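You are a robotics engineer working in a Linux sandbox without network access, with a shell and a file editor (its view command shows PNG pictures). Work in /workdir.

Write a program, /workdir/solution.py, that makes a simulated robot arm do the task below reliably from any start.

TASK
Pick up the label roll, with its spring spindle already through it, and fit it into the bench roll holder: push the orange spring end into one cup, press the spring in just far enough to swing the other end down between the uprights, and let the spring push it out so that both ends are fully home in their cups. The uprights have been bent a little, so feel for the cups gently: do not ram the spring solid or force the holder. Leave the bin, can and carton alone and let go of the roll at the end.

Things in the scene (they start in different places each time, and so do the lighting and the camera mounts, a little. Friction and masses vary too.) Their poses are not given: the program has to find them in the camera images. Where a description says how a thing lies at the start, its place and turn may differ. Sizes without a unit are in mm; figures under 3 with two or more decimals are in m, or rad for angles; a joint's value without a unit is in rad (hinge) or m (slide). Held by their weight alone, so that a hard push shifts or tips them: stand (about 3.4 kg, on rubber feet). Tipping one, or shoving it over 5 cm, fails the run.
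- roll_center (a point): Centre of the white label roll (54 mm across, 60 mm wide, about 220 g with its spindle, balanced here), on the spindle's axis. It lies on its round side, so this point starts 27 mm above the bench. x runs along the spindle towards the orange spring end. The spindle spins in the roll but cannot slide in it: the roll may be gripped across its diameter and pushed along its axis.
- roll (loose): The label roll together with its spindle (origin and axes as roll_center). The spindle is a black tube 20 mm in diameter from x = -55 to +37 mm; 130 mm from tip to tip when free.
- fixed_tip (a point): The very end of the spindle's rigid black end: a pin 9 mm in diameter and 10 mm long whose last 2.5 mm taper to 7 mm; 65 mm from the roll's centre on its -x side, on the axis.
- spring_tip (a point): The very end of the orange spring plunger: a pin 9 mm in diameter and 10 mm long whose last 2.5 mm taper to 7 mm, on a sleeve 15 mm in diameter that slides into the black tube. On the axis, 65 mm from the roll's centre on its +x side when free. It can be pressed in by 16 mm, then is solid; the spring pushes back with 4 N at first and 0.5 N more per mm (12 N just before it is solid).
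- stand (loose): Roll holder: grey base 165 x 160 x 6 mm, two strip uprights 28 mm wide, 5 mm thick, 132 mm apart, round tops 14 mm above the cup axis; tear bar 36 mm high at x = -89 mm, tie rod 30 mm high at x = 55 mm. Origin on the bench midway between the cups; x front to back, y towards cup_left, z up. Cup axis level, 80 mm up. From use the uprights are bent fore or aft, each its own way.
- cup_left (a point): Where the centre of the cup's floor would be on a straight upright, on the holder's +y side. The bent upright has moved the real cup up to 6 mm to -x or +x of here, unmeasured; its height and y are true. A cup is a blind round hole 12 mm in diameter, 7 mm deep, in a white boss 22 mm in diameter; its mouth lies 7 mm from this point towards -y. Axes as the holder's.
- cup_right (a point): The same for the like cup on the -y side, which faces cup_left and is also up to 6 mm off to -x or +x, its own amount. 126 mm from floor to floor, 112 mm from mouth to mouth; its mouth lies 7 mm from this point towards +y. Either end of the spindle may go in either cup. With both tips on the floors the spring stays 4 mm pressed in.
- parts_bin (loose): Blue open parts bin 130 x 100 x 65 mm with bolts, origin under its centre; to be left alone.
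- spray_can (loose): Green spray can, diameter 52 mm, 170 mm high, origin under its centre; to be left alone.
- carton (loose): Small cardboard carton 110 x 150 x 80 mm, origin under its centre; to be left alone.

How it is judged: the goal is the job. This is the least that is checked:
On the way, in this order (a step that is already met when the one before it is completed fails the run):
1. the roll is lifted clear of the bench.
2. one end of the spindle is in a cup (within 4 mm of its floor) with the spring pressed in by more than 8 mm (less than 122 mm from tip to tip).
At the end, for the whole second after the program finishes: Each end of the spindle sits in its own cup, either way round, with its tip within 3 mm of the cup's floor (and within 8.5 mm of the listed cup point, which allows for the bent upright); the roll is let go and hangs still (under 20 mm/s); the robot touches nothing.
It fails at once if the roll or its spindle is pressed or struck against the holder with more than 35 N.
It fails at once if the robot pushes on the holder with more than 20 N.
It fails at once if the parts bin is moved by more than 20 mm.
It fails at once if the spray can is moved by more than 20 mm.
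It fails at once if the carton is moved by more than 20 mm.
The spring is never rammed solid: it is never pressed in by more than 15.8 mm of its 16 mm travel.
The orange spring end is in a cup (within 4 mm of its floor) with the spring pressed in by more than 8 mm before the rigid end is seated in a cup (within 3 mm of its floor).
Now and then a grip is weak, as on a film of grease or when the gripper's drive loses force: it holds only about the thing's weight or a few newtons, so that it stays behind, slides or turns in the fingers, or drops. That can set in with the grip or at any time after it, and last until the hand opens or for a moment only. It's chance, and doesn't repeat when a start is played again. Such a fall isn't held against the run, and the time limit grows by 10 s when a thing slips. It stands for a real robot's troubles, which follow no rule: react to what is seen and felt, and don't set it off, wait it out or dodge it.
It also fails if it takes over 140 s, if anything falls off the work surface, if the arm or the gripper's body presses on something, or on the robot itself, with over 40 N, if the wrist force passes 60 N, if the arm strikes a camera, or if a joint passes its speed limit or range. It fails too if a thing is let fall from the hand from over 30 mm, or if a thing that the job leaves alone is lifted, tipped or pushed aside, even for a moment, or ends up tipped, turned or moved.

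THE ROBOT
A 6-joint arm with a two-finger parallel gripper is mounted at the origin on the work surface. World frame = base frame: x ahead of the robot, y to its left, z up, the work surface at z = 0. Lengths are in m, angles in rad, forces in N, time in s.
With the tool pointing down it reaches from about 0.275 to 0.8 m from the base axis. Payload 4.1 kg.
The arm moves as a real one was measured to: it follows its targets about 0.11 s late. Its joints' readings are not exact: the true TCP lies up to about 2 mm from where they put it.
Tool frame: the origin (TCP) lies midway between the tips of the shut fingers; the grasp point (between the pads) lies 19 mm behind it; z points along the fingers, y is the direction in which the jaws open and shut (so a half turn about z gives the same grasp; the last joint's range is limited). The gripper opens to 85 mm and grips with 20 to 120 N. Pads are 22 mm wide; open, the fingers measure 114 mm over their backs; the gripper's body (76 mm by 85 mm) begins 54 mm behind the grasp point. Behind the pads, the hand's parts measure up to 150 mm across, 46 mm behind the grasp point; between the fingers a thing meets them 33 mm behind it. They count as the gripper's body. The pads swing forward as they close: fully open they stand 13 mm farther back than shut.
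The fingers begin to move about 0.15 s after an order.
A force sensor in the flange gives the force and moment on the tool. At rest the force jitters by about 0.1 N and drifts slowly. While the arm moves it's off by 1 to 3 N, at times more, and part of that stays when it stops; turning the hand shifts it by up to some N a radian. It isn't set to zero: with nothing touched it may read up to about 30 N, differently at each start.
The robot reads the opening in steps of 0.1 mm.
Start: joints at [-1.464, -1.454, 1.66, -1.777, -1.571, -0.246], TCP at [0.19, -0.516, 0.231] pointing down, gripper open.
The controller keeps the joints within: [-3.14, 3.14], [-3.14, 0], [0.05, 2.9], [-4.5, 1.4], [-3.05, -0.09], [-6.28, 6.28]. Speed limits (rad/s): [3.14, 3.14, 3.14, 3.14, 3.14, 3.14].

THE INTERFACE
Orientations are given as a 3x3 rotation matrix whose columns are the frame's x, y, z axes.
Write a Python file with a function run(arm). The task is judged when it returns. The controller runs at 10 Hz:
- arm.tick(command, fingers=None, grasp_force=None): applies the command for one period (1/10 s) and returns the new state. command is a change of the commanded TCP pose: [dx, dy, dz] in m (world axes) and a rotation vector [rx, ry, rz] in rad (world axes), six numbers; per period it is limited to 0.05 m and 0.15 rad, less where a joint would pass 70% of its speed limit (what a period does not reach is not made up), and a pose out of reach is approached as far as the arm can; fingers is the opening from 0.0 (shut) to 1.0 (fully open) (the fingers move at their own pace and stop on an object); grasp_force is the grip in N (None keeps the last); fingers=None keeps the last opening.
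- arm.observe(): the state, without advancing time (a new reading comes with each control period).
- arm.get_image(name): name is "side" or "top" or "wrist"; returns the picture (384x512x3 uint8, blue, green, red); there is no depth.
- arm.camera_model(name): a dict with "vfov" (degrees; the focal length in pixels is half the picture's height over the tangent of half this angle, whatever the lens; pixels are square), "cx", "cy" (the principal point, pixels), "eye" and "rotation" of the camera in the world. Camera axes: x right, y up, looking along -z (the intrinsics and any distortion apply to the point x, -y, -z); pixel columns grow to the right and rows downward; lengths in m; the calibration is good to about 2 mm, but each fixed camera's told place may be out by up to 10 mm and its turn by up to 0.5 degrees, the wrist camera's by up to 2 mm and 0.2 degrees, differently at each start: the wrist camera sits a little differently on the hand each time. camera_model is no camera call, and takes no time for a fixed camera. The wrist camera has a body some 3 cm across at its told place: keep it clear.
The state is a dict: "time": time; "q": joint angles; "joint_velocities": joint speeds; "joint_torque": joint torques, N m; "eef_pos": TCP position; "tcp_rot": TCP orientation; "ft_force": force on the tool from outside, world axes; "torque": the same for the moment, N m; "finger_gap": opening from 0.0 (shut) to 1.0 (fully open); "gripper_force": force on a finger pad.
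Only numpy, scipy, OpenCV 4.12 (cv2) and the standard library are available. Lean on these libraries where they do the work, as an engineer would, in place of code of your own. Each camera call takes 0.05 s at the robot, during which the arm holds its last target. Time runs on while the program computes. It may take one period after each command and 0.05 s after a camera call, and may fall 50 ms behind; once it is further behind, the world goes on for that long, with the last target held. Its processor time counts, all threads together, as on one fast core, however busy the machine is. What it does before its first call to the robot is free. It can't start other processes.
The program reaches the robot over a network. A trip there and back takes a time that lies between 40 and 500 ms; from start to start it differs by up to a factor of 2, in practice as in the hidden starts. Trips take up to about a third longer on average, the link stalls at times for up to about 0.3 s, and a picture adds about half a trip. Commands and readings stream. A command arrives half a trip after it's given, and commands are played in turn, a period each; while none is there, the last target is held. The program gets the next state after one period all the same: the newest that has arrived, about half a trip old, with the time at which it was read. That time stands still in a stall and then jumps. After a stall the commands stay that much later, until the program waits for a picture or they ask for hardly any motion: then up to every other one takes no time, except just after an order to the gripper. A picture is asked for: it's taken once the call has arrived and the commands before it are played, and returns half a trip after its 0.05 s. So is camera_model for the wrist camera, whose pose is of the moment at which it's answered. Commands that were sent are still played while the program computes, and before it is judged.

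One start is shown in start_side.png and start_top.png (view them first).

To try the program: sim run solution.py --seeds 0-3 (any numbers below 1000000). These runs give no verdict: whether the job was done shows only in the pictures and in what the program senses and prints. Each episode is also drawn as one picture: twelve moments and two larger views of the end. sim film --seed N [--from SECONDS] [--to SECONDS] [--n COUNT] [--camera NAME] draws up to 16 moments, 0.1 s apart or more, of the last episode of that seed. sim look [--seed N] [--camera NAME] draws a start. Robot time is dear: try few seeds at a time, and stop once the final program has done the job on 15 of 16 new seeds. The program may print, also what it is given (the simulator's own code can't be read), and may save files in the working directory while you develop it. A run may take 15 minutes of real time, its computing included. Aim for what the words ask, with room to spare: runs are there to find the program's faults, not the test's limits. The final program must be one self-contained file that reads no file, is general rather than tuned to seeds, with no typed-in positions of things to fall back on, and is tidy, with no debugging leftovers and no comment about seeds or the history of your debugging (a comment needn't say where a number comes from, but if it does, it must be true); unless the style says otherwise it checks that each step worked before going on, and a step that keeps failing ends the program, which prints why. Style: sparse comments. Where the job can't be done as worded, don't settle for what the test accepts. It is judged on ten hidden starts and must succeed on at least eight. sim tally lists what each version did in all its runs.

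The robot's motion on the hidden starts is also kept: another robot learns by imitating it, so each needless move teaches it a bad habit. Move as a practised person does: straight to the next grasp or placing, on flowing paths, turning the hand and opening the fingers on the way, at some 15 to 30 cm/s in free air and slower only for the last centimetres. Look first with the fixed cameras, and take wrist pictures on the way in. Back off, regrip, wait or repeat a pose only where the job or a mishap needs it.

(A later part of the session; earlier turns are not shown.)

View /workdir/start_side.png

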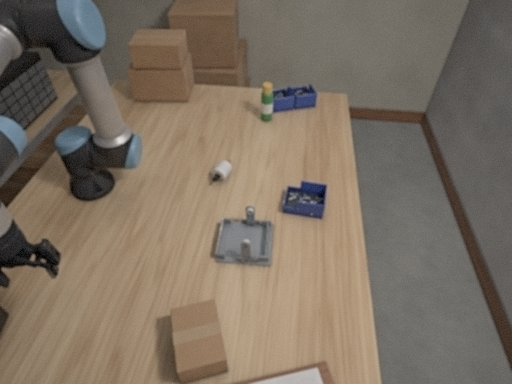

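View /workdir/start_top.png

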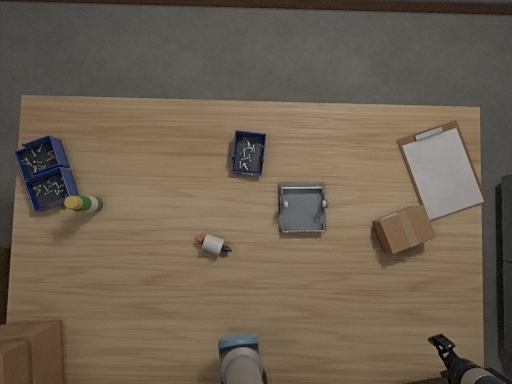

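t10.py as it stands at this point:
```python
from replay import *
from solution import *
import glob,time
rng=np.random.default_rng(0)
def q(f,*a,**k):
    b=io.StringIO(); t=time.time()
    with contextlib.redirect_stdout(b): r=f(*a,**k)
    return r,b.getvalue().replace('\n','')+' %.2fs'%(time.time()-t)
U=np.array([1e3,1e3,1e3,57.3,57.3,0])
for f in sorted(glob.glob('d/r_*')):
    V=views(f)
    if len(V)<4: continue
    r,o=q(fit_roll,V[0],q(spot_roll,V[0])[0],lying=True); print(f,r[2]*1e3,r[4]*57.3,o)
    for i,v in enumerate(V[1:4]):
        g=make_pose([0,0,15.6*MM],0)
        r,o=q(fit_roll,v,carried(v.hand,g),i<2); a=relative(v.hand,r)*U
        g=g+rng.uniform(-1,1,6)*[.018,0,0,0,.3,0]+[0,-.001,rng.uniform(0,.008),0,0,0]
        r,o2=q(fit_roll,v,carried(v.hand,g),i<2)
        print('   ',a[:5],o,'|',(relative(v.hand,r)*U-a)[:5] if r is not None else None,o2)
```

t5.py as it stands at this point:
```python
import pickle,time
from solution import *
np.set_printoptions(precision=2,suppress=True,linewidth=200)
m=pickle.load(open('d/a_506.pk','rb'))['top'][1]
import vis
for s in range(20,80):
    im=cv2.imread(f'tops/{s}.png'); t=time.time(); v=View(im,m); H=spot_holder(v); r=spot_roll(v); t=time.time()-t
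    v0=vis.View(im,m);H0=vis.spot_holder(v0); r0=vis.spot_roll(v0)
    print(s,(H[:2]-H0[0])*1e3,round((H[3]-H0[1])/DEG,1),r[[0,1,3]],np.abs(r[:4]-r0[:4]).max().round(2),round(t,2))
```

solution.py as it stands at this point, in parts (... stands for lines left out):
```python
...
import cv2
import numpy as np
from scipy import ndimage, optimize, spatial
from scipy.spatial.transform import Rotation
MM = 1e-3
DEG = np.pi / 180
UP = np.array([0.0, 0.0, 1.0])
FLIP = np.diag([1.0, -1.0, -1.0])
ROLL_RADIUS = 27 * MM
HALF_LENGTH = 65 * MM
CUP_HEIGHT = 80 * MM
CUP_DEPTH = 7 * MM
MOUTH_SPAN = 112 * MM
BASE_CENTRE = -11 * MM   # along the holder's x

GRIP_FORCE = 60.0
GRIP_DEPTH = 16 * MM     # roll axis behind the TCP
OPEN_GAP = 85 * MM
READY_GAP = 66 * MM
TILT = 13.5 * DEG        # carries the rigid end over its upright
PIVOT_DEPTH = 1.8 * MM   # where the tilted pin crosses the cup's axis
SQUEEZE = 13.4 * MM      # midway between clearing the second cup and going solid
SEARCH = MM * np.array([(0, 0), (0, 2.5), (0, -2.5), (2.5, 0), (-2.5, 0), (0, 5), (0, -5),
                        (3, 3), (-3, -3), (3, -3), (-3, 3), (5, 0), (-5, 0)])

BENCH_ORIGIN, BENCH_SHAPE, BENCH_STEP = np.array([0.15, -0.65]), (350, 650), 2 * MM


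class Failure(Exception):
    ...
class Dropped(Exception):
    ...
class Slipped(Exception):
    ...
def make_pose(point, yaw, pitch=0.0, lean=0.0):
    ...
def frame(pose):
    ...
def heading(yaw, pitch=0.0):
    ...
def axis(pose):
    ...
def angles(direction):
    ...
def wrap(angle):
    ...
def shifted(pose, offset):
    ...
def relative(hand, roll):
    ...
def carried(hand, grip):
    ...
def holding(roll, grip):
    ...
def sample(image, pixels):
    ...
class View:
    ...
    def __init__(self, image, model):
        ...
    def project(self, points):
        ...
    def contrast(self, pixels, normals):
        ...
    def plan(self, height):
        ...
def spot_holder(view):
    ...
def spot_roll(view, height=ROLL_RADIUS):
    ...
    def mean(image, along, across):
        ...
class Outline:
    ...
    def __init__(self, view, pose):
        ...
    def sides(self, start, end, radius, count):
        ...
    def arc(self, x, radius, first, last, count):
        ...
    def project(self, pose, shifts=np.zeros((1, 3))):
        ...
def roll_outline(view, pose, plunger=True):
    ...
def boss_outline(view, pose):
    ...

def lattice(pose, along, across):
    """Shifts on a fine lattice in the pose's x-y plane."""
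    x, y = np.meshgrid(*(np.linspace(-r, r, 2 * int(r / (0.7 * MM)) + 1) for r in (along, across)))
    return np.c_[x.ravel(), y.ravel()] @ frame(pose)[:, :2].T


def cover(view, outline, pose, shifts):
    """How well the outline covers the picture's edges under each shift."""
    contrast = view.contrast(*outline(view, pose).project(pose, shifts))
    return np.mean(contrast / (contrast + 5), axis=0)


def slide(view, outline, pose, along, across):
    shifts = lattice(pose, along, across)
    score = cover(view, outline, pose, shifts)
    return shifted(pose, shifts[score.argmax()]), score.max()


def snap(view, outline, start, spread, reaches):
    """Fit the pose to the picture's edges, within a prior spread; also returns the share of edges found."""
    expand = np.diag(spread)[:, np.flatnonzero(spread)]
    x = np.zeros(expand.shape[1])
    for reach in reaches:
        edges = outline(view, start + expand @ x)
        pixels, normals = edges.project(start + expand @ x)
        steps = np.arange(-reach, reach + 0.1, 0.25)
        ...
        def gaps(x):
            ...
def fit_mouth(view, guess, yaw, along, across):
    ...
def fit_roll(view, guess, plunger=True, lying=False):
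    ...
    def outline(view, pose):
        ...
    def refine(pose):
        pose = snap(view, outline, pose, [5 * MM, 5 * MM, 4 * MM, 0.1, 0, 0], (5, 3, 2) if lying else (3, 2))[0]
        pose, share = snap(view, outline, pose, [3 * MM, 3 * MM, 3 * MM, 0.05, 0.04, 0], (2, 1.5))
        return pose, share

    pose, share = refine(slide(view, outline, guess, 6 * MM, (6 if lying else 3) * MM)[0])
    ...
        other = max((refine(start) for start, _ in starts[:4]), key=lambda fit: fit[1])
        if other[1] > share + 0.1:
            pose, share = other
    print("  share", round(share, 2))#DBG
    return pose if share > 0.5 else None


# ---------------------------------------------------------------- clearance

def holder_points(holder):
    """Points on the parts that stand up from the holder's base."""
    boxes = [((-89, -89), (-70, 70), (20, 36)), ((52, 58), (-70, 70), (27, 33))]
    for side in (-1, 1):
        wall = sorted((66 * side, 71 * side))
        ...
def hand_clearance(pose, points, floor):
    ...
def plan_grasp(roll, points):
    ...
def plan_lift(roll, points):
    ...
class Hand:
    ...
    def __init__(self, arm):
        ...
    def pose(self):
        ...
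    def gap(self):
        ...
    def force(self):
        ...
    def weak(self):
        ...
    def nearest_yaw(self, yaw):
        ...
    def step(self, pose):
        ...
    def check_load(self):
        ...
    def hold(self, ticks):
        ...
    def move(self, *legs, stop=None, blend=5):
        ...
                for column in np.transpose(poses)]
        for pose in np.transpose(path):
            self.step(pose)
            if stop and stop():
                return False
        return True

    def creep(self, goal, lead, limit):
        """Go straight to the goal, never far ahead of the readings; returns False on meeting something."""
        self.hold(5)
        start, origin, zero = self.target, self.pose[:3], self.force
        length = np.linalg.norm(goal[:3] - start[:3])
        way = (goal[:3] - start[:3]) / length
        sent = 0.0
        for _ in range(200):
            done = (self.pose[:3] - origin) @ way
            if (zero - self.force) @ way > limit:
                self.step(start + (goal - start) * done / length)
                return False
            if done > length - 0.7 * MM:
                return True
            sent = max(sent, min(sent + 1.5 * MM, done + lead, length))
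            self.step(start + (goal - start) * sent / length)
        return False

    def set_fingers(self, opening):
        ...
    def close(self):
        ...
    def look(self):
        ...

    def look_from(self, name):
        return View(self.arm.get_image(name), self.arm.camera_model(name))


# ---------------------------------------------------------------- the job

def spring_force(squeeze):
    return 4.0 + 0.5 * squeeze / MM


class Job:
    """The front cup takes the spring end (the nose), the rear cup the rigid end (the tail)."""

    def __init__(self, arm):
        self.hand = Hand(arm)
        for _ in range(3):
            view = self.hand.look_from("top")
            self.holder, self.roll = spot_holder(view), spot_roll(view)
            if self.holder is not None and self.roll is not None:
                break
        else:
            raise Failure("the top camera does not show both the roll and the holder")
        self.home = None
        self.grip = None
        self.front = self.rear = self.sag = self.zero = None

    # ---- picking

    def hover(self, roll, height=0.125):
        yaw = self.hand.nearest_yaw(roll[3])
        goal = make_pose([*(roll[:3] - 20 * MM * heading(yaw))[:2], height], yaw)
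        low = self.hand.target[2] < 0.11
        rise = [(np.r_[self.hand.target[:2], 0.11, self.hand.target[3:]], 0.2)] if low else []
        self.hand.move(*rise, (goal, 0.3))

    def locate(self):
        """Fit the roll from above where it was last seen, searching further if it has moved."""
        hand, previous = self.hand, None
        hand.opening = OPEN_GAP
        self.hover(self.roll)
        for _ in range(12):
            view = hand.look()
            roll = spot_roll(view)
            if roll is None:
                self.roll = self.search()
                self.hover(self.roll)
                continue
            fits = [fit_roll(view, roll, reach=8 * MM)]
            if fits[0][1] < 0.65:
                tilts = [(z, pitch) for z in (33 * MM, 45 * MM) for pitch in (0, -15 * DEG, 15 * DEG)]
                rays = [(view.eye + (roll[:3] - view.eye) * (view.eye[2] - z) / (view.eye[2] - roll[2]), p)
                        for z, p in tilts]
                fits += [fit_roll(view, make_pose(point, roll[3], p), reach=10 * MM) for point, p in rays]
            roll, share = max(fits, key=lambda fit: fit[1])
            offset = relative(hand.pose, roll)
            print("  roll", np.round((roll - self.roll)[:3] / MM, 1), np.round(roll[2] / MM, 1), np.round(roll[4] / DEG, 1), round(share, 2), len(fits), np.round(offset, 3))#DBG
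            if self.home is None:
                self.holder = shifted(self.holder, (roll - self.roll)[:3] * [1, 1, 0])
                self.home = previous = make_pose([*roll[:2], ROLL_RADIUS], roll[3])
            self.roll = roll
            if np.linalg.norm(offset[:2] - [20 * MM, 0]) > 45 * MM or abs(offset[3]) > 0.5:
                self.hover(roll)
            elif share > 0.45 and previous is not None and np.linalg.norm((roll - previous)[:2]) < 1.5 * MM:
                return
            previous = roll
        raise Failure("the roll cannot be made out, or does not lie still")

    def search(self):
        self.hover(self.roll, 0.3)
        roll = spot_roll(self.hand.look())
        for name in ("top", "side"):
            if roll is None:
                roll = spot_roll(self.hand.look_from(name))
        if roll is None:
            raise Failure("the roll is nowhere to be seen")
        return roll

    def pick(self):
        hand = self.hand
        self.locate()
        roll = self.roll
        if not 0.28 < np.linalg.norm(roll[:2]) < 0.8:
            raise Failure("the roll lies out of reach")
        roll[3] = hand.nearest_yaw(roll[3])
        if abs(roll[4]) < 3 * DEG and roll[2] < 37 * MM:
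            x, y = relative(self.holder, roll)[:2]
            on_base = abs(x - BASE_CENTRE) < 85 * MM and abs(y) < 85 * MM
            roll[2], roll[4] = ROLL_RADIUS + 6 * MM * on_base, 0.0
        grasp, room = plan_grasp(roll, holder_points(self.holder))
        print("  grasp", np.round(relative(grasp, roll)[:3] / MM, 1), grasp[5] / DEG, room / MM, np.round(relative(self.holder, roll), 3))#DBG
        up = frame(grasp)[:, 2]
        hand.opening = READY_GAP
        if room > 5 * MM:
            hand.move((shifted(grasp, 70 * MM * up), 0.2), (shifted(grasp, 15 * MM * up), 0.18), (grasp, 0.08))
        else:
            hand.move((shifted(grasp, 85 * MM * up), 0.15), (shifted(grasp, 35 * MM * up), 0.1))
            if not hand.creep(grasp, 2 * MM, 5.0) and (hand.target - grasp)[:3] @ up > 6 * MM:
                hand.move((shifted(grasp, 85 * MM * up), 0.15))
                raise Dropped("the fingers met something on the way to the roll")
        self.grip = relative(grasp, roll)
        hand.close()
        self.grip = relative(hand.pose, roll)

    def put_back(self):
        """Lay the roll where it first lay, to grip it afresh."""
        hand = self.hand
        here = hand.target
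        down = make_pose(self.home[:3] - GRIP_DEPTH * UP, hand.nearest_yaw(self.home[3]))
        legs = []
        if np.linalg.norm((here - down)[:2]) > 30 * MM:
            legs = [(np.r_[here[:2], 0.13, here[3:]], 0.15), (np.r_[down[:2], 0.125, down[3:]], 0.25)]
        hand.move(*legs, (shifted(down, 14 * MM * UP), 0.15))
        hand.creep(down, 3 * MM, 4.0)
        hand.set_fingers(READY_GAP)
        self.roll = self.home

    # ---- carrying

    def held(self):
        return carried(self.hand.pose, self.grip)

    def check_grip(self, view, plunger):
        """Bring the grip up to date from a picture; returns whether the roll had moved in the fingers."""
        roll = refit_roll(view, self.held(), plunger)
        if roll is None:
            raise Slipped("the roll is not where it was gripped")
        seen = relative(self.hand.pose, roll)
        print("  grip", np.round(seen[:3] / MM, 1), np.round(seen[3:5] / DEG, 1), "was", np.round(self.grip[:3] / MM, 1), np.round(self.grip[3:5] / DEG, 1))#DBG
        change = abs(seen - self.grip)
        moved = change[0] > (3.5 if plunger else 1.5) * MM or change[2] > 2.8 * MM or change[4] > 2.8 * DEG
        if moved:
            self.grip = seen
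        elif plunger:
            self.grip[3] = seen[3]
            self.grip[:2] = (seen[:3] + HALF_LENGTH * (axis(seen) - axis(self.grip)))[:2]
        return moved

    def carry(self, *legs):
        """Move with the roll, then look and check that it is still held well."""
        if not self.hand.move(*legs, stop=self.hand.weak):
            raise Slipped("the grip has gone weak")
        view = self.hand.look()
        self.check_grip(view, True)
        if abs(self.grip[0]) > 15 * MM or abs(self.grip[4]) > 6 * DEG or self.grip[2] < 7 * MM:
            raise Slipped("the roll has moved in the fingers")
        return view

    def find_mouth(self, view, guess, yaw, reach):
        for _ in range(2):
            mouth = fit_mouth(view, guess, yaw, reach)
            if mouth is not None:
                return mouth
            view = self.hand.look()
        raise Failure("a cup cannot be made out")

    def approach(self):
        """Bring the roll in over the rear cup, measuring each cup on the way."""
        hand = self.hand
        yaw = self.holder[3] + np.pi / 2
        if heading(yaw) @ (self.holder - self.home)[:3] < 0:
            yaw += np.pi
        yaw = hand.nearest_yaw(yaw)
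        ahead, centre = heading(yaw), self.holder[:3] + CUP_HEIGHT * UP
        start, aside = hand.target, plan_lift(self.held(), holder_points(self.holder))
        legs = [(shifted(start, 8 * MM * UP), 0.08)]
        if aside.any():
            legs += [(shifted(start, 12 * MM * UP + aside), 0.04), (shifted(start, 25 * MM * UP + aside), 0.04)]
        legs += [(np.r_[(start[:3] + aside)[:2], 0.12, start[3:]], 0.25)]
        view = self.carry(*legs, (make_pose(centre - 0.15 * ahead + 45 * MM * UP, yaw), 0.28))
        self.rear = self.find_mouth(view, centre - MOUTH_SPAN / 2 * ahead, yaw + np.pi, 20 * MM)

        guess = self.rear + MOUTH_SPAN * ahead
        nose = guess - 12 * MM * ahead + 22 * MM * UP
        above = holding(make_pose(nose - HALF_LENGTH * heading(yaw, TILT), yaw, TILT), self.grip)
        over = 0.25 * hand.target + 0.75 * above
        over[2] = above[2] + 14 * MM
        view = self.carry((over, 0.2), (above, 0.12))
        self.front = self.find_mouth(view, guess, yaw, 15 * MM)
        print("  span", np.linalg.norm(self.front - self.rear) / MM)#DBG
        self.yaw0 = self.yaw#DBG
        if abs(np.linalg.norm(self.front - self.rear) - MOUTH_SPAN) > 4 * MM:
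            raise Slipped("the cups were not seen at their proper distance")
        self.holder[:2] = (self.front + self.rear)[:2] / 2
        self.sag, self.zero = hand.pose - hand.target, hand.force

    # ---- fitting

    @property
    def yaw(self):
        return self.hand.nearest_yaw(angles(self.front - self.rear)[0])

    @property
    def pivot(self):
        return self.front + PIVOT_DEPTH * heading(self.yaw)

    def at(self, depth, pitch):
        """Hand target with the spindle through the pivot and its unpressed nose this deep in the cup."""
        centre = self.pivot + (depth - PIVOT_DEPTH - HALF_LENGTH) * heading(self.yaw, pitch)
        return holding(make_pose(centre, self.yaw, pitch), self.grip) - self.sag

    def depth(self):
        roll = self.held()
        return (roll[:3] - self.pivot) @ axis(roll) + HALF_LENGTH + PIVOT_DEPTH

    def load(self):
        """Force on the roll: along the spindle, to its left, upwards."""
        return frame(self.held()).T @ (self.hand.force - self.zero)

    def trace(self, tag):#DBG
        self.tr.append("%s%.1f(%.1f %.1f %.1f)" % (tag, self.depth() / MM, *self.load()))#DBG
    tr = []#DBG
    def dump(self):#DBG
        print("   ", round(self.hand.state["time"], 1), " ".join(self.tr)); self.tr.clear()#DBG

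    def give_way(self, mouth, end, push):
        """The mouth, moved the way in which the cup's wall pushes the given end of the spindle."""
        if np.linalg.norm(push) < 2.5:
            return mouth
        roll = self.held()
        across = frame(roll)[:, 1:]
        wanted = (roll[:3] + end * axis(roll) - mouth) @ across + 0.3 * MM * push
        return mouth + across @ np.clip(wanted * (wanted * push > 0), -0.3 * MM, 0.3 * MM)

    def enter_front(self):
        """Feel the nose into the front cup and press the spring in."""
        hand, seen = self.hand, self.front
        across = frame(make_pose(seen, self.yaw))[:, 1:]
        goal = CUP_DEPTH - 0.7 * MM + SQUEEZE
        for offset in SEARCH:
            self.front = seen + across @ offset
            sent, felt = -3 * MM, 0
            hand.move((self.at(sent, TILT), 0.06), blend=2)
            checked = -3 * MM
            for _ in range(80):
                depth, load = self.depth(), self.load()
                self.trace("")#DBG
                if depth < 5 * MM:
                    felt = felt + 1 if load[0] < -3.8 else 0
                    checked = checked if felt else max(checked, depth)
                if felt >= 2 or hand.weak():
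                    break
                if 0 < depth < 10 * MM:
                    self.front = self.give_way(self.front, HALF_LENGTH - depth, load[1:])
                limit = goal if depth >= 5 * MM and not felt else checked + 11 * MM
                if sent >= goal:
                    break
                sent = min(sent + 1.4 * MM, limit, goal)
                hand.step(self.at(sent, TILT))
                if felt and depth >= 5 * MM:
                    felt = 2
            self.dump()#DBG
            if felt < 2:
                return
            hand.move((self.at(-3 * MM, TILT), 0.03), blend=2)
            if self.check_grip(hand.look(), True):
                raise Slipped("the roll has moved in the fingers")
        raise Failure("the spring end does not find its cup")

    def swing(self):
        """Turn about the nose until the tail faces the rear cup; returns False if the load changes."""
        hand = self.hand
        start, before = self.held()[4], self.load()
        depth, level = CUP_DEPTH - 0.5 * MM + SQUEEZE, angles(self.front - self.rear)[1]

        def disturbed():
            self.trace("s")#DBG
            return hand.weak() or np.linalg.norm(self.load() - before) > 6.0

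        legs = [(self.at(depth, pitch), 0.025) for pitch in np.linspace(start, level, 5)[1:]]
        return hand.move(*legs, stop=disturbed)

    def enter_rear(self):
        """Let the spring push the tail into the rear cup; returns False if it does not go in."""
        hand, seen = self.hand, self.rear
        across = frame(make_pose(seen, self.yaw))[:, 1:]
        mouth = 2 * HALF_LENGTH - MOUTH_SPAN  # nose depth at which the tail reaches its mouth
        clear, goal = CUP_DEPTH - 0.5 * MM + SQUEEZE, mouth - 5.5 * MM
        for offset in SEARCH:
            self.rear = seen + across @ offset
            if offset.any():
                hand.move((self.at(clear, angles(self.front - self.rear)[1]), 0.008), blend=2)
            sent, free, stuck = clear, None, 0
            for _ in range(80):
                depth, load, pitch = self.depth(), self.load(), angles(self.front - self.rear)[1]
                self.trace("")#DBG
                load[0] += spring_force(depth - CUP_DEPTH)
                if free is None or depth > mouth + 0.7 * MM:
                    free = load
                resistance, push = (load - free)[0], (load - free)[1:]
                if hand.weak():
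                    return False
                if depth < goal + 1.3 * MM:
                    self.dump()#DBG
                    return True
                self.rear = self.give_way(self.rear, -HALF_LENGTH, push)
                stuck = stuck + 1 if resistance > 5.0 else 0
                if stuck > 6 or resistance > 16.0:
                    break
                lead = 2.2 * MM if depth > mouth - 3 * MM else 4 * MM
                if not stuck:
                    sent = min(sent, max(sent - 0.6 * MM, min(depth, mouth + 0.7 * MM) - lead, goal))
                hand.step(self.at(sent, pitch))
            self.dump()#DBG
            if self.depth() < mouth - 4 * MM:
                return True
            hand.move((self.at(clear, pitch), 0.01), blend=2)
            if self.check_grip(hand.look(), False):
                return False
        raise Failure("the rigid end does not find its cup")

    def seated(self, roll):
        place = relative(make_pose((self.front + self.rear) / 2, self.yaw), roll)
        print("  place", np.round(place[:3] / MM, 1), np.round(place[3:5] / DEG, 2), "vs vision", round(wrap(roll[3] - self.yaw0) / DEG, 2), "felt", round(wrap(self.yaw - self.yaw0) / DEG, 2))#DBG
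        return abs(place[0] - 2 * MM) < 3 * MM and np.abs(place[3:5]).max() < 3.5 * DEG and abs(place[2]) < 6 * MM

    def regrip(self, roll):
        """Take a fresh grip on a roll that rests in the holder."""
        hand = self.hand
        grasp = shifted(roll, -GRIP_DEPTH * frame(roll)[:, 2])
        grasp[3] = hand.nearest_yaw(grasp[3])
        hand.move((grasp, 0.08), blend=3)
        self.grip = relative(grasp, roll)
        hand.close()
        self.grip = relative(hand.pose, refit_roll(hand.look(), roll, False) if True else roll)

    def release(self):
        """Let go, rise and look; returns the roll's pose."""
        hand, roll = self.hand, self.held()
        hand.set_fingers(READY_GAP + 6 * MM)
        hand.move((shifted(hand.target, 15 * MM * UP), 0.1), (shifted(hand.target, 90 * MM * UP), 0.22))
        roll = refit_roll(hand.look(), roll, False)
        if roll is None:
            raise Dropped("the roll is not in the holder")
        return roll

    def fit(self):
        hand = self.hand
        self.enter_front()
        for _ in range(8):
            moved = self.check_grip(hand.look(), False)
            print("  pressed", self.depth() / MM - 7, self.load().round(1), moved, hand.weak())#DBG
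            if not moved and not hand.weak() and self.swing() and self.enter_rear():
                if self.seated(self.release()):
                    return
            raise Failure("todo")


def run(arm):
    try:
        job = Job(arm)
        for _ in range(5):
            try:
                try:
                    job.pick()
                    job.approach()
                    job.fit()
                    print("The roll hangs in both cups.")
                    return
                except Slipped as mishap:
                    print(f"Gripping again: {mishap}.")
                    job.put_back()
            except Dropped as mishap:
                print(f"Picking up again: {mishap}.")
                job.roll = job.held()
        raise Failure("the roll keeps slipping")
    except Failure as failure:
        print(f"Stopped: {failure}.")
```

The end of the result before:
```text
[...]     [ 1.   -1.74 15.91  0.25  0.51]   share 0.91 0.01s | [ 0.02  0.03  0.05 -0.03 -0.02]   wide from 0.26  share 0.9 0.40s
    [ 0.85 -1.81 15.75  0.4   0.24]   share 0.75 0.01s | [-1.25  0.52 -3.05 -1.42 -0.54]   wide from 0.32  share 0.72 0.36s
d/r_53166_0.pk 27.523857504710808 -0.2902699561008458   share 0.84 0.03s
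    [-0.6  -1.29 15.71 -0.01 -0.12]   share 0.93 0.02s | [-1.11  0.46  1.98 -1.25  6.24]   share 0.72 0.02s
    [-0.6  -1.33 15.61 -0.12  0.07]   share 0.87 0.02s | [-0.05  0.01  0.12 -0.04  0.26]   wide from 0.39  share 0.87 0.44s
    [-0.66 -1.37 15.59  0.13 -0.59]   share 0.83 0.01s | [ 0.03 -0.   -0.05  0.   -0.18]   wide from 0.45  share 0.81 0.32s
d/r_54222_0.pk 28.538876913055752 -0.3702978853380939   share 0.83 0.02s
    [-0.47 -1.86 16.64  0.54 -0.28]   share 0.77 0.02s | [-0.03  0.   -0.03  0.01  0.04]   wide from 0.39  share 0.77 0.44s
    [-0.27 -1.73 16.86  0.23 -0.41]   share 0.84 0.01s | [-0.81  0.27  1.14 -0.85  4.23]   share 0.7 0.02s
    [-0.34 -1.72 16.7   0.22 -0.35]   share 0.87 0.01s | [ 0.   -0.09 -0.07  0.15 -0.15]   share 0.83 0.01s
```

```bash
cd /workdir; python3 - <<'E'
s=open('solution.py').read()
def rep(a,b):
    global s
    assert s.count(a)==1,(a,s.count(a)); s=s.replace(a,b)
def between(a,b,new):
    global s
    i=s.index(a); j=s.index(b,i); s=s[:i]+new+s[j:]
rep("SQUEEZE = 13.4 * MM      # midway between clearing the second cup and going solid","PRESSED = CUP_DEPTH + 13.6 * MM  # midway between clearing the second cup and going solid")
between("def cover(","def snap(",'''def slide(view, outline, pose, along, across):
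    """Shift the pose to where its outline best covers the picture's edges; also returns how well."""
    shifts = lattice(pose, along, across)
    contrast = view.contrast(*outline(view, pose).project(pose, shifts))
    cover = np.mean(contrast / (contrast + 5), axis=0)
    return shifted(pose, shifts[cover.argmax()]), cover.max()


''')
between("        return pose, share\n\n    pose, share = refine","# ---------------------------------------------------------------- clearance",'''        return pose, share, slide(view, outline, pose, 0, 0)[1]

    pose, share, cover = refine(slide(view, outline, guess, 6 * MM, (6 if lying else 3) * MM)[0])
    if share < 0.72 or abs(pose[4] - guess[4]) > 1.5 * DEG or abs(pose[2] - guess[2]) > 3 * MM:
        print("  wide from", round(share, 2))#DBG
        starts = []
        for rise in (0, 6, 12, 20, 30) if lying else (-12, -8, -4, 0, 4):
            ray = view.eye - guess[:3] if lying else UP
            for turn in np.arange(-24, 25, 4) * DEG:
                start = guess + make_pose(rise * MM * ray / ray[2], 0, turn)
                starts.append(slide(view, outline, start, *((10 * MM, 4 * MM) if lying else (24 * MM, 2.2 * MM))))
        starts.sort(key=lambda start: -start[1])
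        other = max((refine(start) for start, _ in starts[:6]), key=lambda fit: fit[2])
        if other[2] > 1.02 * cover:
            pose, share, cover = other
    print("  share", round(share, 2), round(cover, 2))#DBG
    return pose if share > 0.5 else None


''')
between("    def creep(","        length =",'''    def settle(self):
        for _ in range(15):
            self.hold(1)
            if (np.linalg.norm((self.pose - self.target)[:3]) < 1.5 * MM
                    and np.abs(self.state["joint_velocities"]).max() < 0.008):
                return

    def creep(self, goal, lead, limit):
        """Go straight to the goal, never far ahead of the readings; returns False on meeting something."""
        self.settle()
        start, origin, zero = self.target, self.pose[:3], self.force
''')
rep("        length = np.linalg.norm(goal[:3] - start[:3])\n","        length = max(np.linalg.norm(goal[:3] - start[:3]), 0.1 * MM)\n")
s=s[:s.index("def spring_force")]+'''def spring_force(squeeze):
    return 4.0 + 0.5 * squeeze / MM


class Job:
    """The front cup takes the spring end (the nose), the rear cup the rigid end (the tail)."""

    def __init__(self, arm):
        self.hand = Hand(arm)
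        self.holder = self.roll = None
        self.home = self.grasp = self.grip = None
        self.front = self.rear = self.sag = self.zero = None

    def survey(self):
        for name in ("top", "side", "top"):
            view = self.hand.look_from(name)
            self.holder = spot_holder(view) if self.holder is None else self.holder
            self.roll = spot_roll(view) if self.roll is None else self.roll
            if self.holder is not None and self.roll is not None:
                return
        raise Failure("the fixed cameras do not show both the roll and the holder")

    # ---- picking

    def hover(self, height=0.125):
        hand = self.hand
        yaw = hand.nearest_yaw(self.roll[3])
        legs = [(np.r_[hand.target[:2], 0.11, hand.target[3:]], 0.2)] if hand.target[2] < 0.11 else []
        hand.move(*legs, (make_pose([*(self.roll[:3] - 20 * MM * heading(yaw))[:2], height], yaw), 0.3))

    def search(self):
        self.hover(0.3)
        roll = spot_roll(self.hand.look())
        for name in ("top", "side"):
            if roll is None:
                roll = spot_roll(self.hand.look_from(name))
        if roll is None:
            raise Failure("the roll is nowhere to be seen")
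        return roll

    def calibrate(self, roll):
        """The first close view of the roll corrects the top camera's offset and the wrist camera's height."""
        self.holder = shifted(self.holder, (roll - self.roll)[:3] * [1, 1, 0])
        self.hand.camera_eye[2] += np.clip(roll[2] - ROLL_RADIUS, -3 * MM, 3 * MM)
        self.home = make_pose([*roll[:2], ROLL_RADIUS], roll[3])

    def locate(self):
        """Fit the roll from above; one that has been let go must be seen twice in the same place."""
        hand, previous = self.hand, None
        hand.opening = OPEN_GAP
        self.hover()
        for _ in range(14):
            view = hand.look()
            rough = spot_roll(view)
            if rough is None:
                self.roll = self.search()
                self.hover()
                continue
            roll = fit_roll(view, rough, lying=True)
            if roll is not None and self.home is None:
                self.calibrate(roll)
                previous = roll
            self.roll = rough if roll is None else roll
            offset = relative(hand.pose, self.roll)
            print("  roll", roll is not None, np.round(self.roll[:3] / MM, 1), np.round(self.roll[4] / DEG, 1), np.round(offset, 3))#DBG
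            if np.linalg.norm(offset[:2] - [20 * MM, 0]) > 45 * MM or abs(offset[3]) > 0.5:
                self.hover()
            elif roll is not None and previous is not None and np.linalg.norm((roll - previous)[:2]) < 1.5 * MM:
                return
            previous = roll
        raise Failure("the roll cannot be made out, or does not lie still")

    def pick(self):
        hand = self.hand
        self.locate()
        roll = self.roll
        if not 0.28 < np.linalg.norm(roll[:2]) < 0.8:
            raise Failure("the roll lies out of reach")
        roll[3] = hand.nearest_yaw(roll[3])
        if abs(roll[4]) < 3 * DEG and roll[2] < 37 * MM:
            x, y = relative(self.holder, roll)[:2]
            on_base = abs(x - BASE_CENTRE) < 85 * MM and abs(y) < 85 * MM
            roll[2], roll[4] = ROLL_RADIUS + 6 * MM * on_base, 0.0
        self.grasp, room = plan_grasp(roll, holder_points(self.holder))
        self.grip = relative(self.grasp, roll)
        print("  grasp", np.round(self.grip[:3] / MM, 1), self.grasp[5] / DEG, room / MM, np.round(relative(self.holder, roll), 3))#DBG

        def above(height):
            return shifted(self.grasp, height * MM * frame(self.grasp)[:, 2])

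        hand.opening = READY_GAP
        if room > 5 * MM:
            hand.move((above(70), 0.2), (above(15), 0.18), (above(0), 0.08))
        else:
            hand.move((above(90), 0.15), (above(35), 0.1))
            if not hand.creep(above(0), 2 * MM, 5.0) and np.linalg.norm((hand.target - above(0))[:3]) > 6 * MM:
                raise Dropped("the fingers met something on the way to the roll")
        hand.close()
        self.grip = relative(hand.pose, roll)

    def put_back(self):
        """Lay the roll down and let go, to grip it afresh."""
        hand, legs = self.hand, []
        here, down = hand.target, self.grasp
        if np.linalg.norm((here - down)[:2]) > 15 * MM:
            down = make_pose(self.home[:3] - GRIP_DEPTH * UP, hand.nearest_yaw(self.home[3]))
            legs = [(np.r_[here[:2], max(here[2], 0.135), here[3:]], 0.15), (np.r_[down[:2], 0.13, down[3:]], 0.25)]
        if here[2] > down[2] + 14 * MM:
            hand.move(*legs, (shifted(down, 14 * MM * UP), 0.15))
        hand.creep(down, 3 * MM, 4.0)
        hand.set_fingers(READY_GAP)
        self.roll = self.held()

    # ---- carrying

    def held(self):
        return carried(self.hand.pose, self.grip)

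    def check_grip(self, view, plunger):
        """Bring the grip up to date from a picture; returns whether the roll had moved in the fingers."""
        roll = fit_roll(view, self.held(), plunger)
        if roll is None:
            raise Slipped("the roll is not where it was gripped")
        seen = relative(self.hand.pose, roll)
        print("  grip", np.round(seen[:3] / MM, 1), np.round(seen[3:5] / DEG, 1), "was", np.round(self.grip[:3] / MM, 1), np.round(self.grip[3:5] / DEG, 1))#DBG
        slid, _, sunk, _, turned, _ = abs(seen - self.grip)
        # Height and pitch are better known from the bench than from a picture, unless they have plainly changed.
        if sunk > 2.2 * MM or turned > 2 * DEG:
            self.grip = seen
            return True
        if plunger:
            self.grip[3] = seen[3]
            self.grip[:2] = (seen[:3] + HALF_LENGTH * (axis(seen) - axis(self.grip)))[:2]
        else:
            self.grip[0] = seen[0]
        return slid > 1.5 * MM

    def carry(self, *legs):
        """Move with the roll, then look and check that it is still held well."""
        if not self.hand.move(*legs, stop=self.hand.weak):
            raise Slipped("the grip has gone weak")
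        view = self.hand.look()
        self.check_grip(view, True)
        if abs(self.grip[0]) > 15 * MM or abs(self.grip[4]) > 6 * DEG or self.grip[2] < 7 * MM:
            raise Slipped("the roll has moved in the fingers")
        return view

    def find_cups(self, view, yaw):
        """Both mouths from one picture, so that their line is true to the spindle seen in it."""
        centre, half = self.holder[:3] + CUP_HEIGHT * UP, MOUTH_SPAN / 2 * heading(yaw)
        for _ in range(3):
            front = fit_mouth(view, centre + half, yaw, 16 * MM, 20 * MM)
            rear = None if front is None else fit_mouth(view, front - 2 * half, yaw + np.pi, 4 * MM, 18 * MM)
            if rear is not None and abs(np.linalg.norm(front - rear) - MOUTH_SPAN) < 3 * MM:
                print("  span", np.linalg.norm(front - rear) / MM)#DBG
                self.front, self.rear = front, rear
                self.holder[:2] = (front + rear)[:2] / 2
                return
            view = self.hand.look()
        raise Failure("the cups cannot be made out")

    def approach(self):
        """Carry the roll in an arc to just before the front cup, measuring the cups on the way."""
        hand = self.hand
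        start, aside = hand.target, plan_lift(self.held(), holder_points(self.holder))
        yaw = min((hand.nearest_yaw(self.holder[3] + turn) for turn in (-np.pi / 2, np.pi / 2)),
                  key=lambda yaw: abs(yaw - start[3]))
        lookout = make_pose(self.holder[:3], yaw)
        lookout = shifted(lookout, frame(lookout) @ [-0.04, -0.06, 0.18])
        legs = [(shifted(start, 8 * MM * UP), 0.08)]
        if aside.any():
            legs += [(shifted(start, 14 * MM * UP + aside), 0.04), (shifted(start, 28 * MM * UP + aside), 0.04)]
        legs += [(np.r_[(start[:3] + aside)[:2], 0.12, start[3:]], 0.25), (lookout, 0.28)]
        self.find_cups(self.carry(*legs), yaw)

        before = self.at(-12 * MM, TILT, loaded=False)
        view = self.carry((shifted(before, 40 * MM * UP), 0.2), (shifted(before, 18 * MM * UP), 0.1))
        front = fit_mouth(view, self.front, yaw, 4 * MM, 4 * MM)
        if front is not None:
            self.front, self.rear = front, self.rear + front - self.front
        self.yaw0 = self.yaw#DBG
        self.sag, self.zero = hand.pose - hand.target, hand.force

    # ---- fitting

    @property
    def yaw(self):
        return self.hand.nearest_yaw(angles(self.front - self.rear)[0])

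    @property
    def level(self):
        return angles(self.front - self.rear)[1]

    @property
    def pivot(self):
        return self.front + PIVOT_DEPTH * heading(self.yaw)

    def at(self, depth, pitch):
        """Hand target with the spindle through the pivot and the nose, if it were free, this deep in its cup."""
        centre = self.pivot + (depth - PIVOT_DEPTH - HALF_LENGTH) * heading(self.yaw, pitch)
        return holding(make_pose(centre, self.yaw, pitch), self.grip) - self.sag

    def depth(self):
        roll = self.held()
        return (roll[:3] - self.pivot) @ axis(roll) + HALF_LENGTH + PIVOT_DEPTH

    def load(self):
        """Force on the roll: along the spindle, to its left, upwards."""
        return frame(self.held()).T @ (self.hand.force - self.zero)

    def trace(self, tag):#DBG
        self.tr.append("%s%.1f(%.1f %.1f %.1f)" % (tag, self.depth() / MM, *self.load()))#DBG
    tr = []#DBG
    def dump(self):#DBG
        print("   ", round(self.hand.state["time"], 1), " ".join(self.tr)); self.tr.clear()#DBG

    def give_way(self, mouth, along, push):
        """The mouth, moved a step the way in which the cup's wall pushes that end of the spindle."""
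        roll = self.held()
        across = frame(roll)[:, 1:]
        wanted = (roll[:3] + along * axis(roll) - mouth) @ across + 0.35 * MM * push
        return mouth + across @ np.clip(wanted * (wanted * push > 0), -0.3 * MM, 0.3 * MM)

    def push_nose(self, pitch):
        """Advance into the front cup and press the spring in; returns False on meeting the boss instead."""
        hand, sent, free, felt = self.hand, -3 * MM, -3 * MM, 0
        hand.move((self.at(sent, pitch), 0.06), blend=2)
        for _ in range(60):
            depth, load = self.depth(), self.load()
            self.trace("")#DBG
            if depth < 4.5 * MM or felt:
                felt = felt + 1 if load[0] < -3.8 else 0
                free = free if felt else max(free, depth)
            if felt >= 2:
                return False
            if sent >= PRESSED or (hand.weak() and sent > CUP_DEPTH):
                return True
            if 0 < depth < 10 * MM and np.linalg.norm(load[1:]) > 3.0:
                self.front = self.give_way(self.front, HALF_LENGTH - depth, load[1:])
            # Until the nose is known to be inside, stay short of what would ram the spring against the boss.
            inside = depth >= 4.5 * MM and not felt
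            sent = min(sent + 1.4 * MM, PRESSED if inside else min(free, 2 * MM) + 11 * MM)
            hand.step(self.at(sent, pitch))
        return False

    def enter_front(self):
        hand, seen = self.hand, self.front
        for offset in SEARCH[:7]:
            self.front = seen + frame(make_pose(seen, self.yaw))[:, 1:] @ offset
            pitch = TILT - min(offset[1], 0) / MOUTH_SPAN
            ok = self.push_nose(pitch)
            self.dump()#DBG
            if ok:
                return
            hand.move((self.at(-3 * MM, pitch), 0.03), blend=2)
            self.check_grip(hand.look(), True)
        raise Slipped("the spring end does not find its cup")

    def press(self):
        pitch = self.held()[4]
        self.hand.move((self.at(PRESSED, TILT if pitch > 6.5 * DEG else pitch), 0.018), stop=self.hand.weak, blend=3)

    def withdraw(self):
        if self.depth() > -3 * MM:
            self.hand.move((self.at(self.depth(), TILT), 0.02), (self.at(-4 * MM, TILT), 0.02), blend=3)

    def swing(self):
        """Turn about the nose until the tail faces the rear cup; returns False if the load changes."""
        hand, before = self.hand, self.load()

        def disturbed():
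            self.trace("s")#DBG
            return hand.weak() or np.linalg.norm(self.load() - before) > 6.0

        pitches = np.linspace(self.held()[4], self.level, 5)[1:]
        return hand.move(*((self.at(PRESSED, pitch), 0.02) for pitch in pitches), stop=disturbed)

    def ease_tail(self):
        """Yield to the spring so that it pushes the tail into the rear cup; returns whether it went in."""
        hand, sent, free, stuck = self.hand, PRESSED, None, 0
        mouth = 2 * HALF_LENGTH - MOUTH_SPAN  # the nose's depth when the tail reaches its cup
        for _ in range(60):
            depth, load = self.depth(), self.load()
            self.trace("")#DBG
            load[0] += spring_force(depth - CUP_DEPTH)
            if free is None:
                free = load
            elif depth > mouth + 0.8 * MM and np.linalg.norm(load - free) < 3.0:
                free = (free + load) / 2
            resistance, push = (load - free)[0], (load - free)[1:]
            if depth < mouth - 4.5 * MM:
                return True
            stuck = stuck + 1 if resistance > 5.0 else 0
            if hand.weak() or stuck > 7 or resistance > 16.0:
                break
            if depth < mouth + 0.8 * MM and np.linalg.norm(push) > (1.5 if resistance > 3.0 else 2.5):
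                self.rear = self.give_way(self.rear, -HALF_LENGTH, push)
            if not stuck:
                lead = 2 * MM if depth > mouth - 2 * MM else 3 * MM
                sent = min(sent, max(sent - 0.6 * MM, min(depth, mouth + 0.7 * MM) - lead, mouth - 5.5 * MM))
            hand.step(self.at(sent, self.level))
        return self.depth() < mouth - 3.5 * MM

    def enter_rear(self):
        """Feel for the rear cup; returns False if the roll slips meanwhile."""
        hand, seen = self.hand, self.rear
        for offset in SEARCH:
            if offset.any():
                self.rear = seen + frame(make_pose(seen, self.yaw))[:, 1:] @ offset
                hand.move((self.at(PRESSED, self.level), 0.01), blend=2)
            ok = self.ease_tail()
            self.dump()#DBG
            if ok:
                return True
            if hand.weak() or self.check_grip(hand.look(), False):
                return False
            hand.move((self.at(PRESSED, self.level), 0.012), blend=2)
        self.withdraw()
        raise Slipped("the rigid end does not find its cup")

    def seated(self, roll):
        place = relative(make_pose((self.front + self.rear) / 2, self.yaw), roll)
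        print("  place", np.round(place[:3] / MM, 1), np.round(place[3:5] / DEG, 2), "vs vision", round(wrap(roll[3] - self.yaw0) / DEG, 2), "felt", round(wrap(self.yaw - self.yaw0) / DEG, 2))#DBG
        return abs(place[0] - 2 * MM) < 2.5 * MM and abs(place[2]) < 5 * MM and abs(place[3:5]).max() < 3.5 * DEG

    def see_loose(self, guess):
        roll = fit_roll(self.hand.look(), guess, plunger=False)
        if roll is None or roll[2] < CUP_HEIGHT - 10 * MM:
            raise Dropped("the roll is not in the cups")
        return roll

    def release(self):
        """Let go and rise; returns the roll's pose as seen from there."""
        hand, roll = self.hand, self.held()
        hand.set_fingers(READY_GAP + 6 * MM)
        hand.move((shifted(hand.target, 15 * MM * UP), 0.1), (shifted(hand.target, 90 * MM * UP), 0.22))
        return self.see_loose(roll)

    def loosen(self):
        """Open the fingers a little about a roll that rests on the cups; returns its pose."""
        hand, squeeze = self.hand, self.depth() - CUP_DEPTH
        if 0 < squeeze < 5 * MM and not hand.weak():
            hand.move((shifted(hand.target, -squeeze * axis(self.held())), 0.015), blend=2)
        hand.set_fingers(61 * MM)
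        return self.see_loose(self.held())

    def regrip(self, roll):
        hand = self.hand
        grasp = shifted(roll, -GRIP_DEPTH * frame(roll)[:, 2] - frame(roll)[:, 1] * self.grip[1])
        grasp[3] = hand.nearest_yaw(grasp[3])
        if hand.gap < READY_GAP:
            grasp = holding(make_pose(roll[:3], hand.target[3], roll[4]), make_pose([0, 0, GRIP_DEPTH], 0))
            grasp = shifted(grasp, frame(grasp)[:, 1] * ((hand.target - grasp)[:3] @ frame(grasp)[:, 1]))
        hand.move((grasp, 0.08), blend=3)
        self.grip = make_pose([0, self.grip[1], GRIP_DEPTH], 0)
        hand.close()
        self.grip = relative(hand.pose, self.see_loose(self.held()))

    def fit(self):
        hand = self.hand
        self.enter_front()
        for _ in range(8):
            moved = self.check_grip(hand.look(), False)
            print("  pressed", self.depth() / MM - 7, self.load().round(1), moved, hand.weak())#DBG
            if self.depth() < 3 * MM or np.linalg.norm(relative(self.held(), np.r_[self.pivot, 0, 0, 0])[1:3]) > 6 * MM:
                self.withdraw()
                raise Slipped("the spring end has left its cup")
            if self.seated(self.held()):
                roll = self.release()
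            elif hand.weak() or (moved and self.load()[0] > -5.5):
                roll = self.loosen()
            elif moved or self.depth() < PRESSED - 3 * MM:
                self.press()
                continue
            elif self.swing() and self.enter_rear():
                roll = self.release()
            else:
                continue
            if self.seated(roll) and hand.gap > READY_GAP:
                return
            self.regrip(roll)
            self.press()
        raise Failure("the roll will not go home in the cups")


def run(arm):
    job = Job(arm)
    try:
        job.survey()
        for _ in range(5):
            try:
                try:
                    job.pick()
                    job.approach()
                    job.fit()
                    print("The roll hangs in both cups.")
                    return
                except Slipped as mishap:
                    print(f"Laying the roll down: {mishap}.")
                    job.put_back()
            except Dropped as mishap:
                print(f"Picking the roll up again: {mishap}.")
                job.roll = job.held()
        raise Failure("the roll keeps slipping")
    except Failure as failure:
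        print(f"Stopped: {failure}.")
'''
rep("self.at(-12 * MM, TILT, loaded=False)","self.at(-12 * MM, TILT)")
rep("        self.front = self.rear = self.sag = self.zero = None\n","        self.front = self.rear = self.zero = None\n        self.sag = np.zeros(6)\n")
between("    def regrip(","    def fit(self)",'''    def regrip(self, roll):
        """Close about the middle of a roll that rests on the cups."""
        hand = self.hand
        place = relative(hand.target, roll)
        middle = hand.target[:3] + frame(hand.target) @ (place[:3] * [1, 0, 1])
        self.grip = make_pose([0, 0, GRIP_DEPTH], 0)
        hand.move((holding(make_pose(middle, hand.target[3], roll[4]), self.grip), 0.08), blend=3)
        hand.close()
        self.grip = relative(hand.pose, self.see_loose(self.held()))

''')
rep('''            if self.seated(roll) and hand.gap > READY_GAP:
                return
''','''            if self.seated(roll) and (hand.gap > READY_GAP or self.seated(roll := self.release())):
                return
''')
open('solution.py','w').write(s)
E
python3 t10.py | cut -c1-200
python3 -c "
import cv2,numpy as np
cv2.imwrite('m.png',np.hstack([cv2.resize(cv2.imread(f'tops/{s}.png')[120:290,250:500],None,fx=3.5,fy=3.5,interpolation=2) for s in (71,34)]))"
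```

View /workdir/m.png

```text
d/r_50327_0.pk 26.286327701536866 -0.0172126510198644   share 0.77 0.64 0.02s
    [ 1.3   0.39 15.63  0.25  0.61]   share 0.84 0.68 0.01s | [ 0.01 -0.03 -0.03  0.03 -0.04]   wide from 0.59  share 0.82 0.68 0.48s
    [ 1.23  0.37 15.49  0.42  0.57]   share 0.78 0.67 0.02s | [-0.02  0.   -0.06 -0.01 -0.03]   wide from 0.34  share 0.77 0.67 0.56s
    [ 1.29  0.27 15.35  0.54  0.04]   share 0.76 0.6 0.01s | [-0.04  0.08  0.14 -0.16  0.25]   wide from 0.46  share 0.77 0.6 0.40s
d/r_50664_0.pk 24.901424925494453 0.18285053616128846   share 0.72 0.66 0.02s
    [ 0.76 -1.23 13.6   0.21  0.5 ]   share 0.81 0.74 0.02s | [ 0.02 -0.01 -0.02  0.02 -0.03]   wide from 0.33  share 0.84 0.74 0.54s
    [ 0.76 -1.32 13.33  0.3   0.45]   share 0.81 0.71 0.02s | [-0.   -0.04 -0.11  0.05 -0.1 ]   wide from 0.41  share 0.81 0.71 0.56s
    [ 0.68 -1.39 13.41  0.49  0.42]   share 0.76 0.68 0.02s | [ 0.24  0.05 -0.04 -0.03 -0.71]   wide from 0.36  share 0.76 0.67 0.40s
d/r_51711_0.pk 26.00057790535919 0.1591049719833563   share 0.84 0.71 0.02s
    [ 0.32 -1.65 14.18 -0.02  0.43]   share 0.87 0.72 0.01s | [ 0.05  0.08  0.23 -0.09  0.14]   wide from 0.38  share 0.87 0.72 0.47s
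    [ 0.13 -1.91 13.43  0.16  0.07]   share 0.79 0.72 0.02s | [ 0.08  0.09  0.31 -0.05  0.14]   wide from 0.25  share 0.81 0.72 0.53s
    [ 0.24 -1.47 14.19 -0.3  -0.11]   share 0.81 0.7 0.02s | [-0.01 -0.04 -0.02  0.11  0.03]   wide from 0.5  share 0.83 0.69 0.44s
d/r_51804_0.pk 26.429037001626607 -0.043608674929013755   share 0.86 0.68 0.03s
    [ 0.98 -1.64 15.    0.47 -0.13]   share 0.94 0.71 0.02s | [ 0.02 -0.02 -0.07  0.01 -0.12]   wide from 0.31  share 0.92 0.71 0.46s
    [ 0.94 -1.73 14.76  0.49 -0.03]   share 0.85 0.71 0.01s | [ 0.   -0.   -0.01 -0.   -0.04]   wide from 0.86  share 0.86 0.71 0.52s
    [ 0.91 -1.59 15.29  0.42  0.07]   share 0.82 0.71 0.01s | [ 0.01  0.   -0.01 -0.   -0.05]   wide from 0.3  share 0.85 0.71 0.48s
d/r_52661_0.pk 26.94780834426381 0.16455895705794446   share 0.79 0.73 0.03s
    [ 0.97 -1.64 16.14  0.01  0.97]   share 0.84 0.69 0.02s | [ 0.04  0.   -0.11  0.03 -0.31]   wide from 0.34  share 0.83 0.69 0.66s
    [ 1.   -1.74 15.91  0.25  0.51]   share 0.91 0.73 0.02s | [ 0.02  0.03  0.05 -0.03 -0.02]   wide from 0.26  share 0.9 0.73 0.57s
    [ 0.85 -1.81 15.75  0.4   0.24]   share 0.75 0.7 0.02s | [-0.24  0.12  0.36 -0.27  0.84]   wide from 0.32  share 0.65 0.69 0.49s
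d/r_53166_0.pk 27.523857504710808 -0.2902699561008458   share 0.84 0.72 0.03s
    [-0.6  -1.29 15.71 -0.01 -0.12]   share 0.93 0.74 0.02s | [ 0.    0.    0.01 -0.01  0.02]   wide from 0.72  share 0.93 0.74 0.64s
    [-0.6  -1.33 15.61 -0.12  0.07]   share 0.87 0.71 0.02s | [-0.05  0.01  0.12 -0.04  0.26]   wide from 0.39  share 0.87 0.71 0.62s
    [-0.66 -1.37 15.59  0.13 -0.59]   share 0.83 0.68 0.02s | [ 0.03 -0.   -0.05  0.   -0.18]   wide from 0.45  share 0.81 0.68 0.52s
d/r_54222_0.pk 28.538876913055752 -0.3702978853380939   share 0.83 0.69 0.03s
    [-0.47 -1.86 16.64  0.54 -0.28]   share 0.77 0.68 0.02s | [-0.03  0.   -0.03  0.01  0.04]   wide from 0.39  share 0.77 0.68 0.60s
    [-0.27 -1.73 16.86  0.23 -0.41]   share 0.84 0.73 0.02s | [ 0.   -0.    0.02  0.02  0.  ]   wide from 0.7  share 0.84 0.73 0.45s
    [-0.34 -1.72 16.7   0.22 -0.35]   share 0.87 0.74 0.01s | [ 0.   -0.09 -0.07  0.15 -0.15]   wide from 0.83  share 0.83 0.73 0.37s
```

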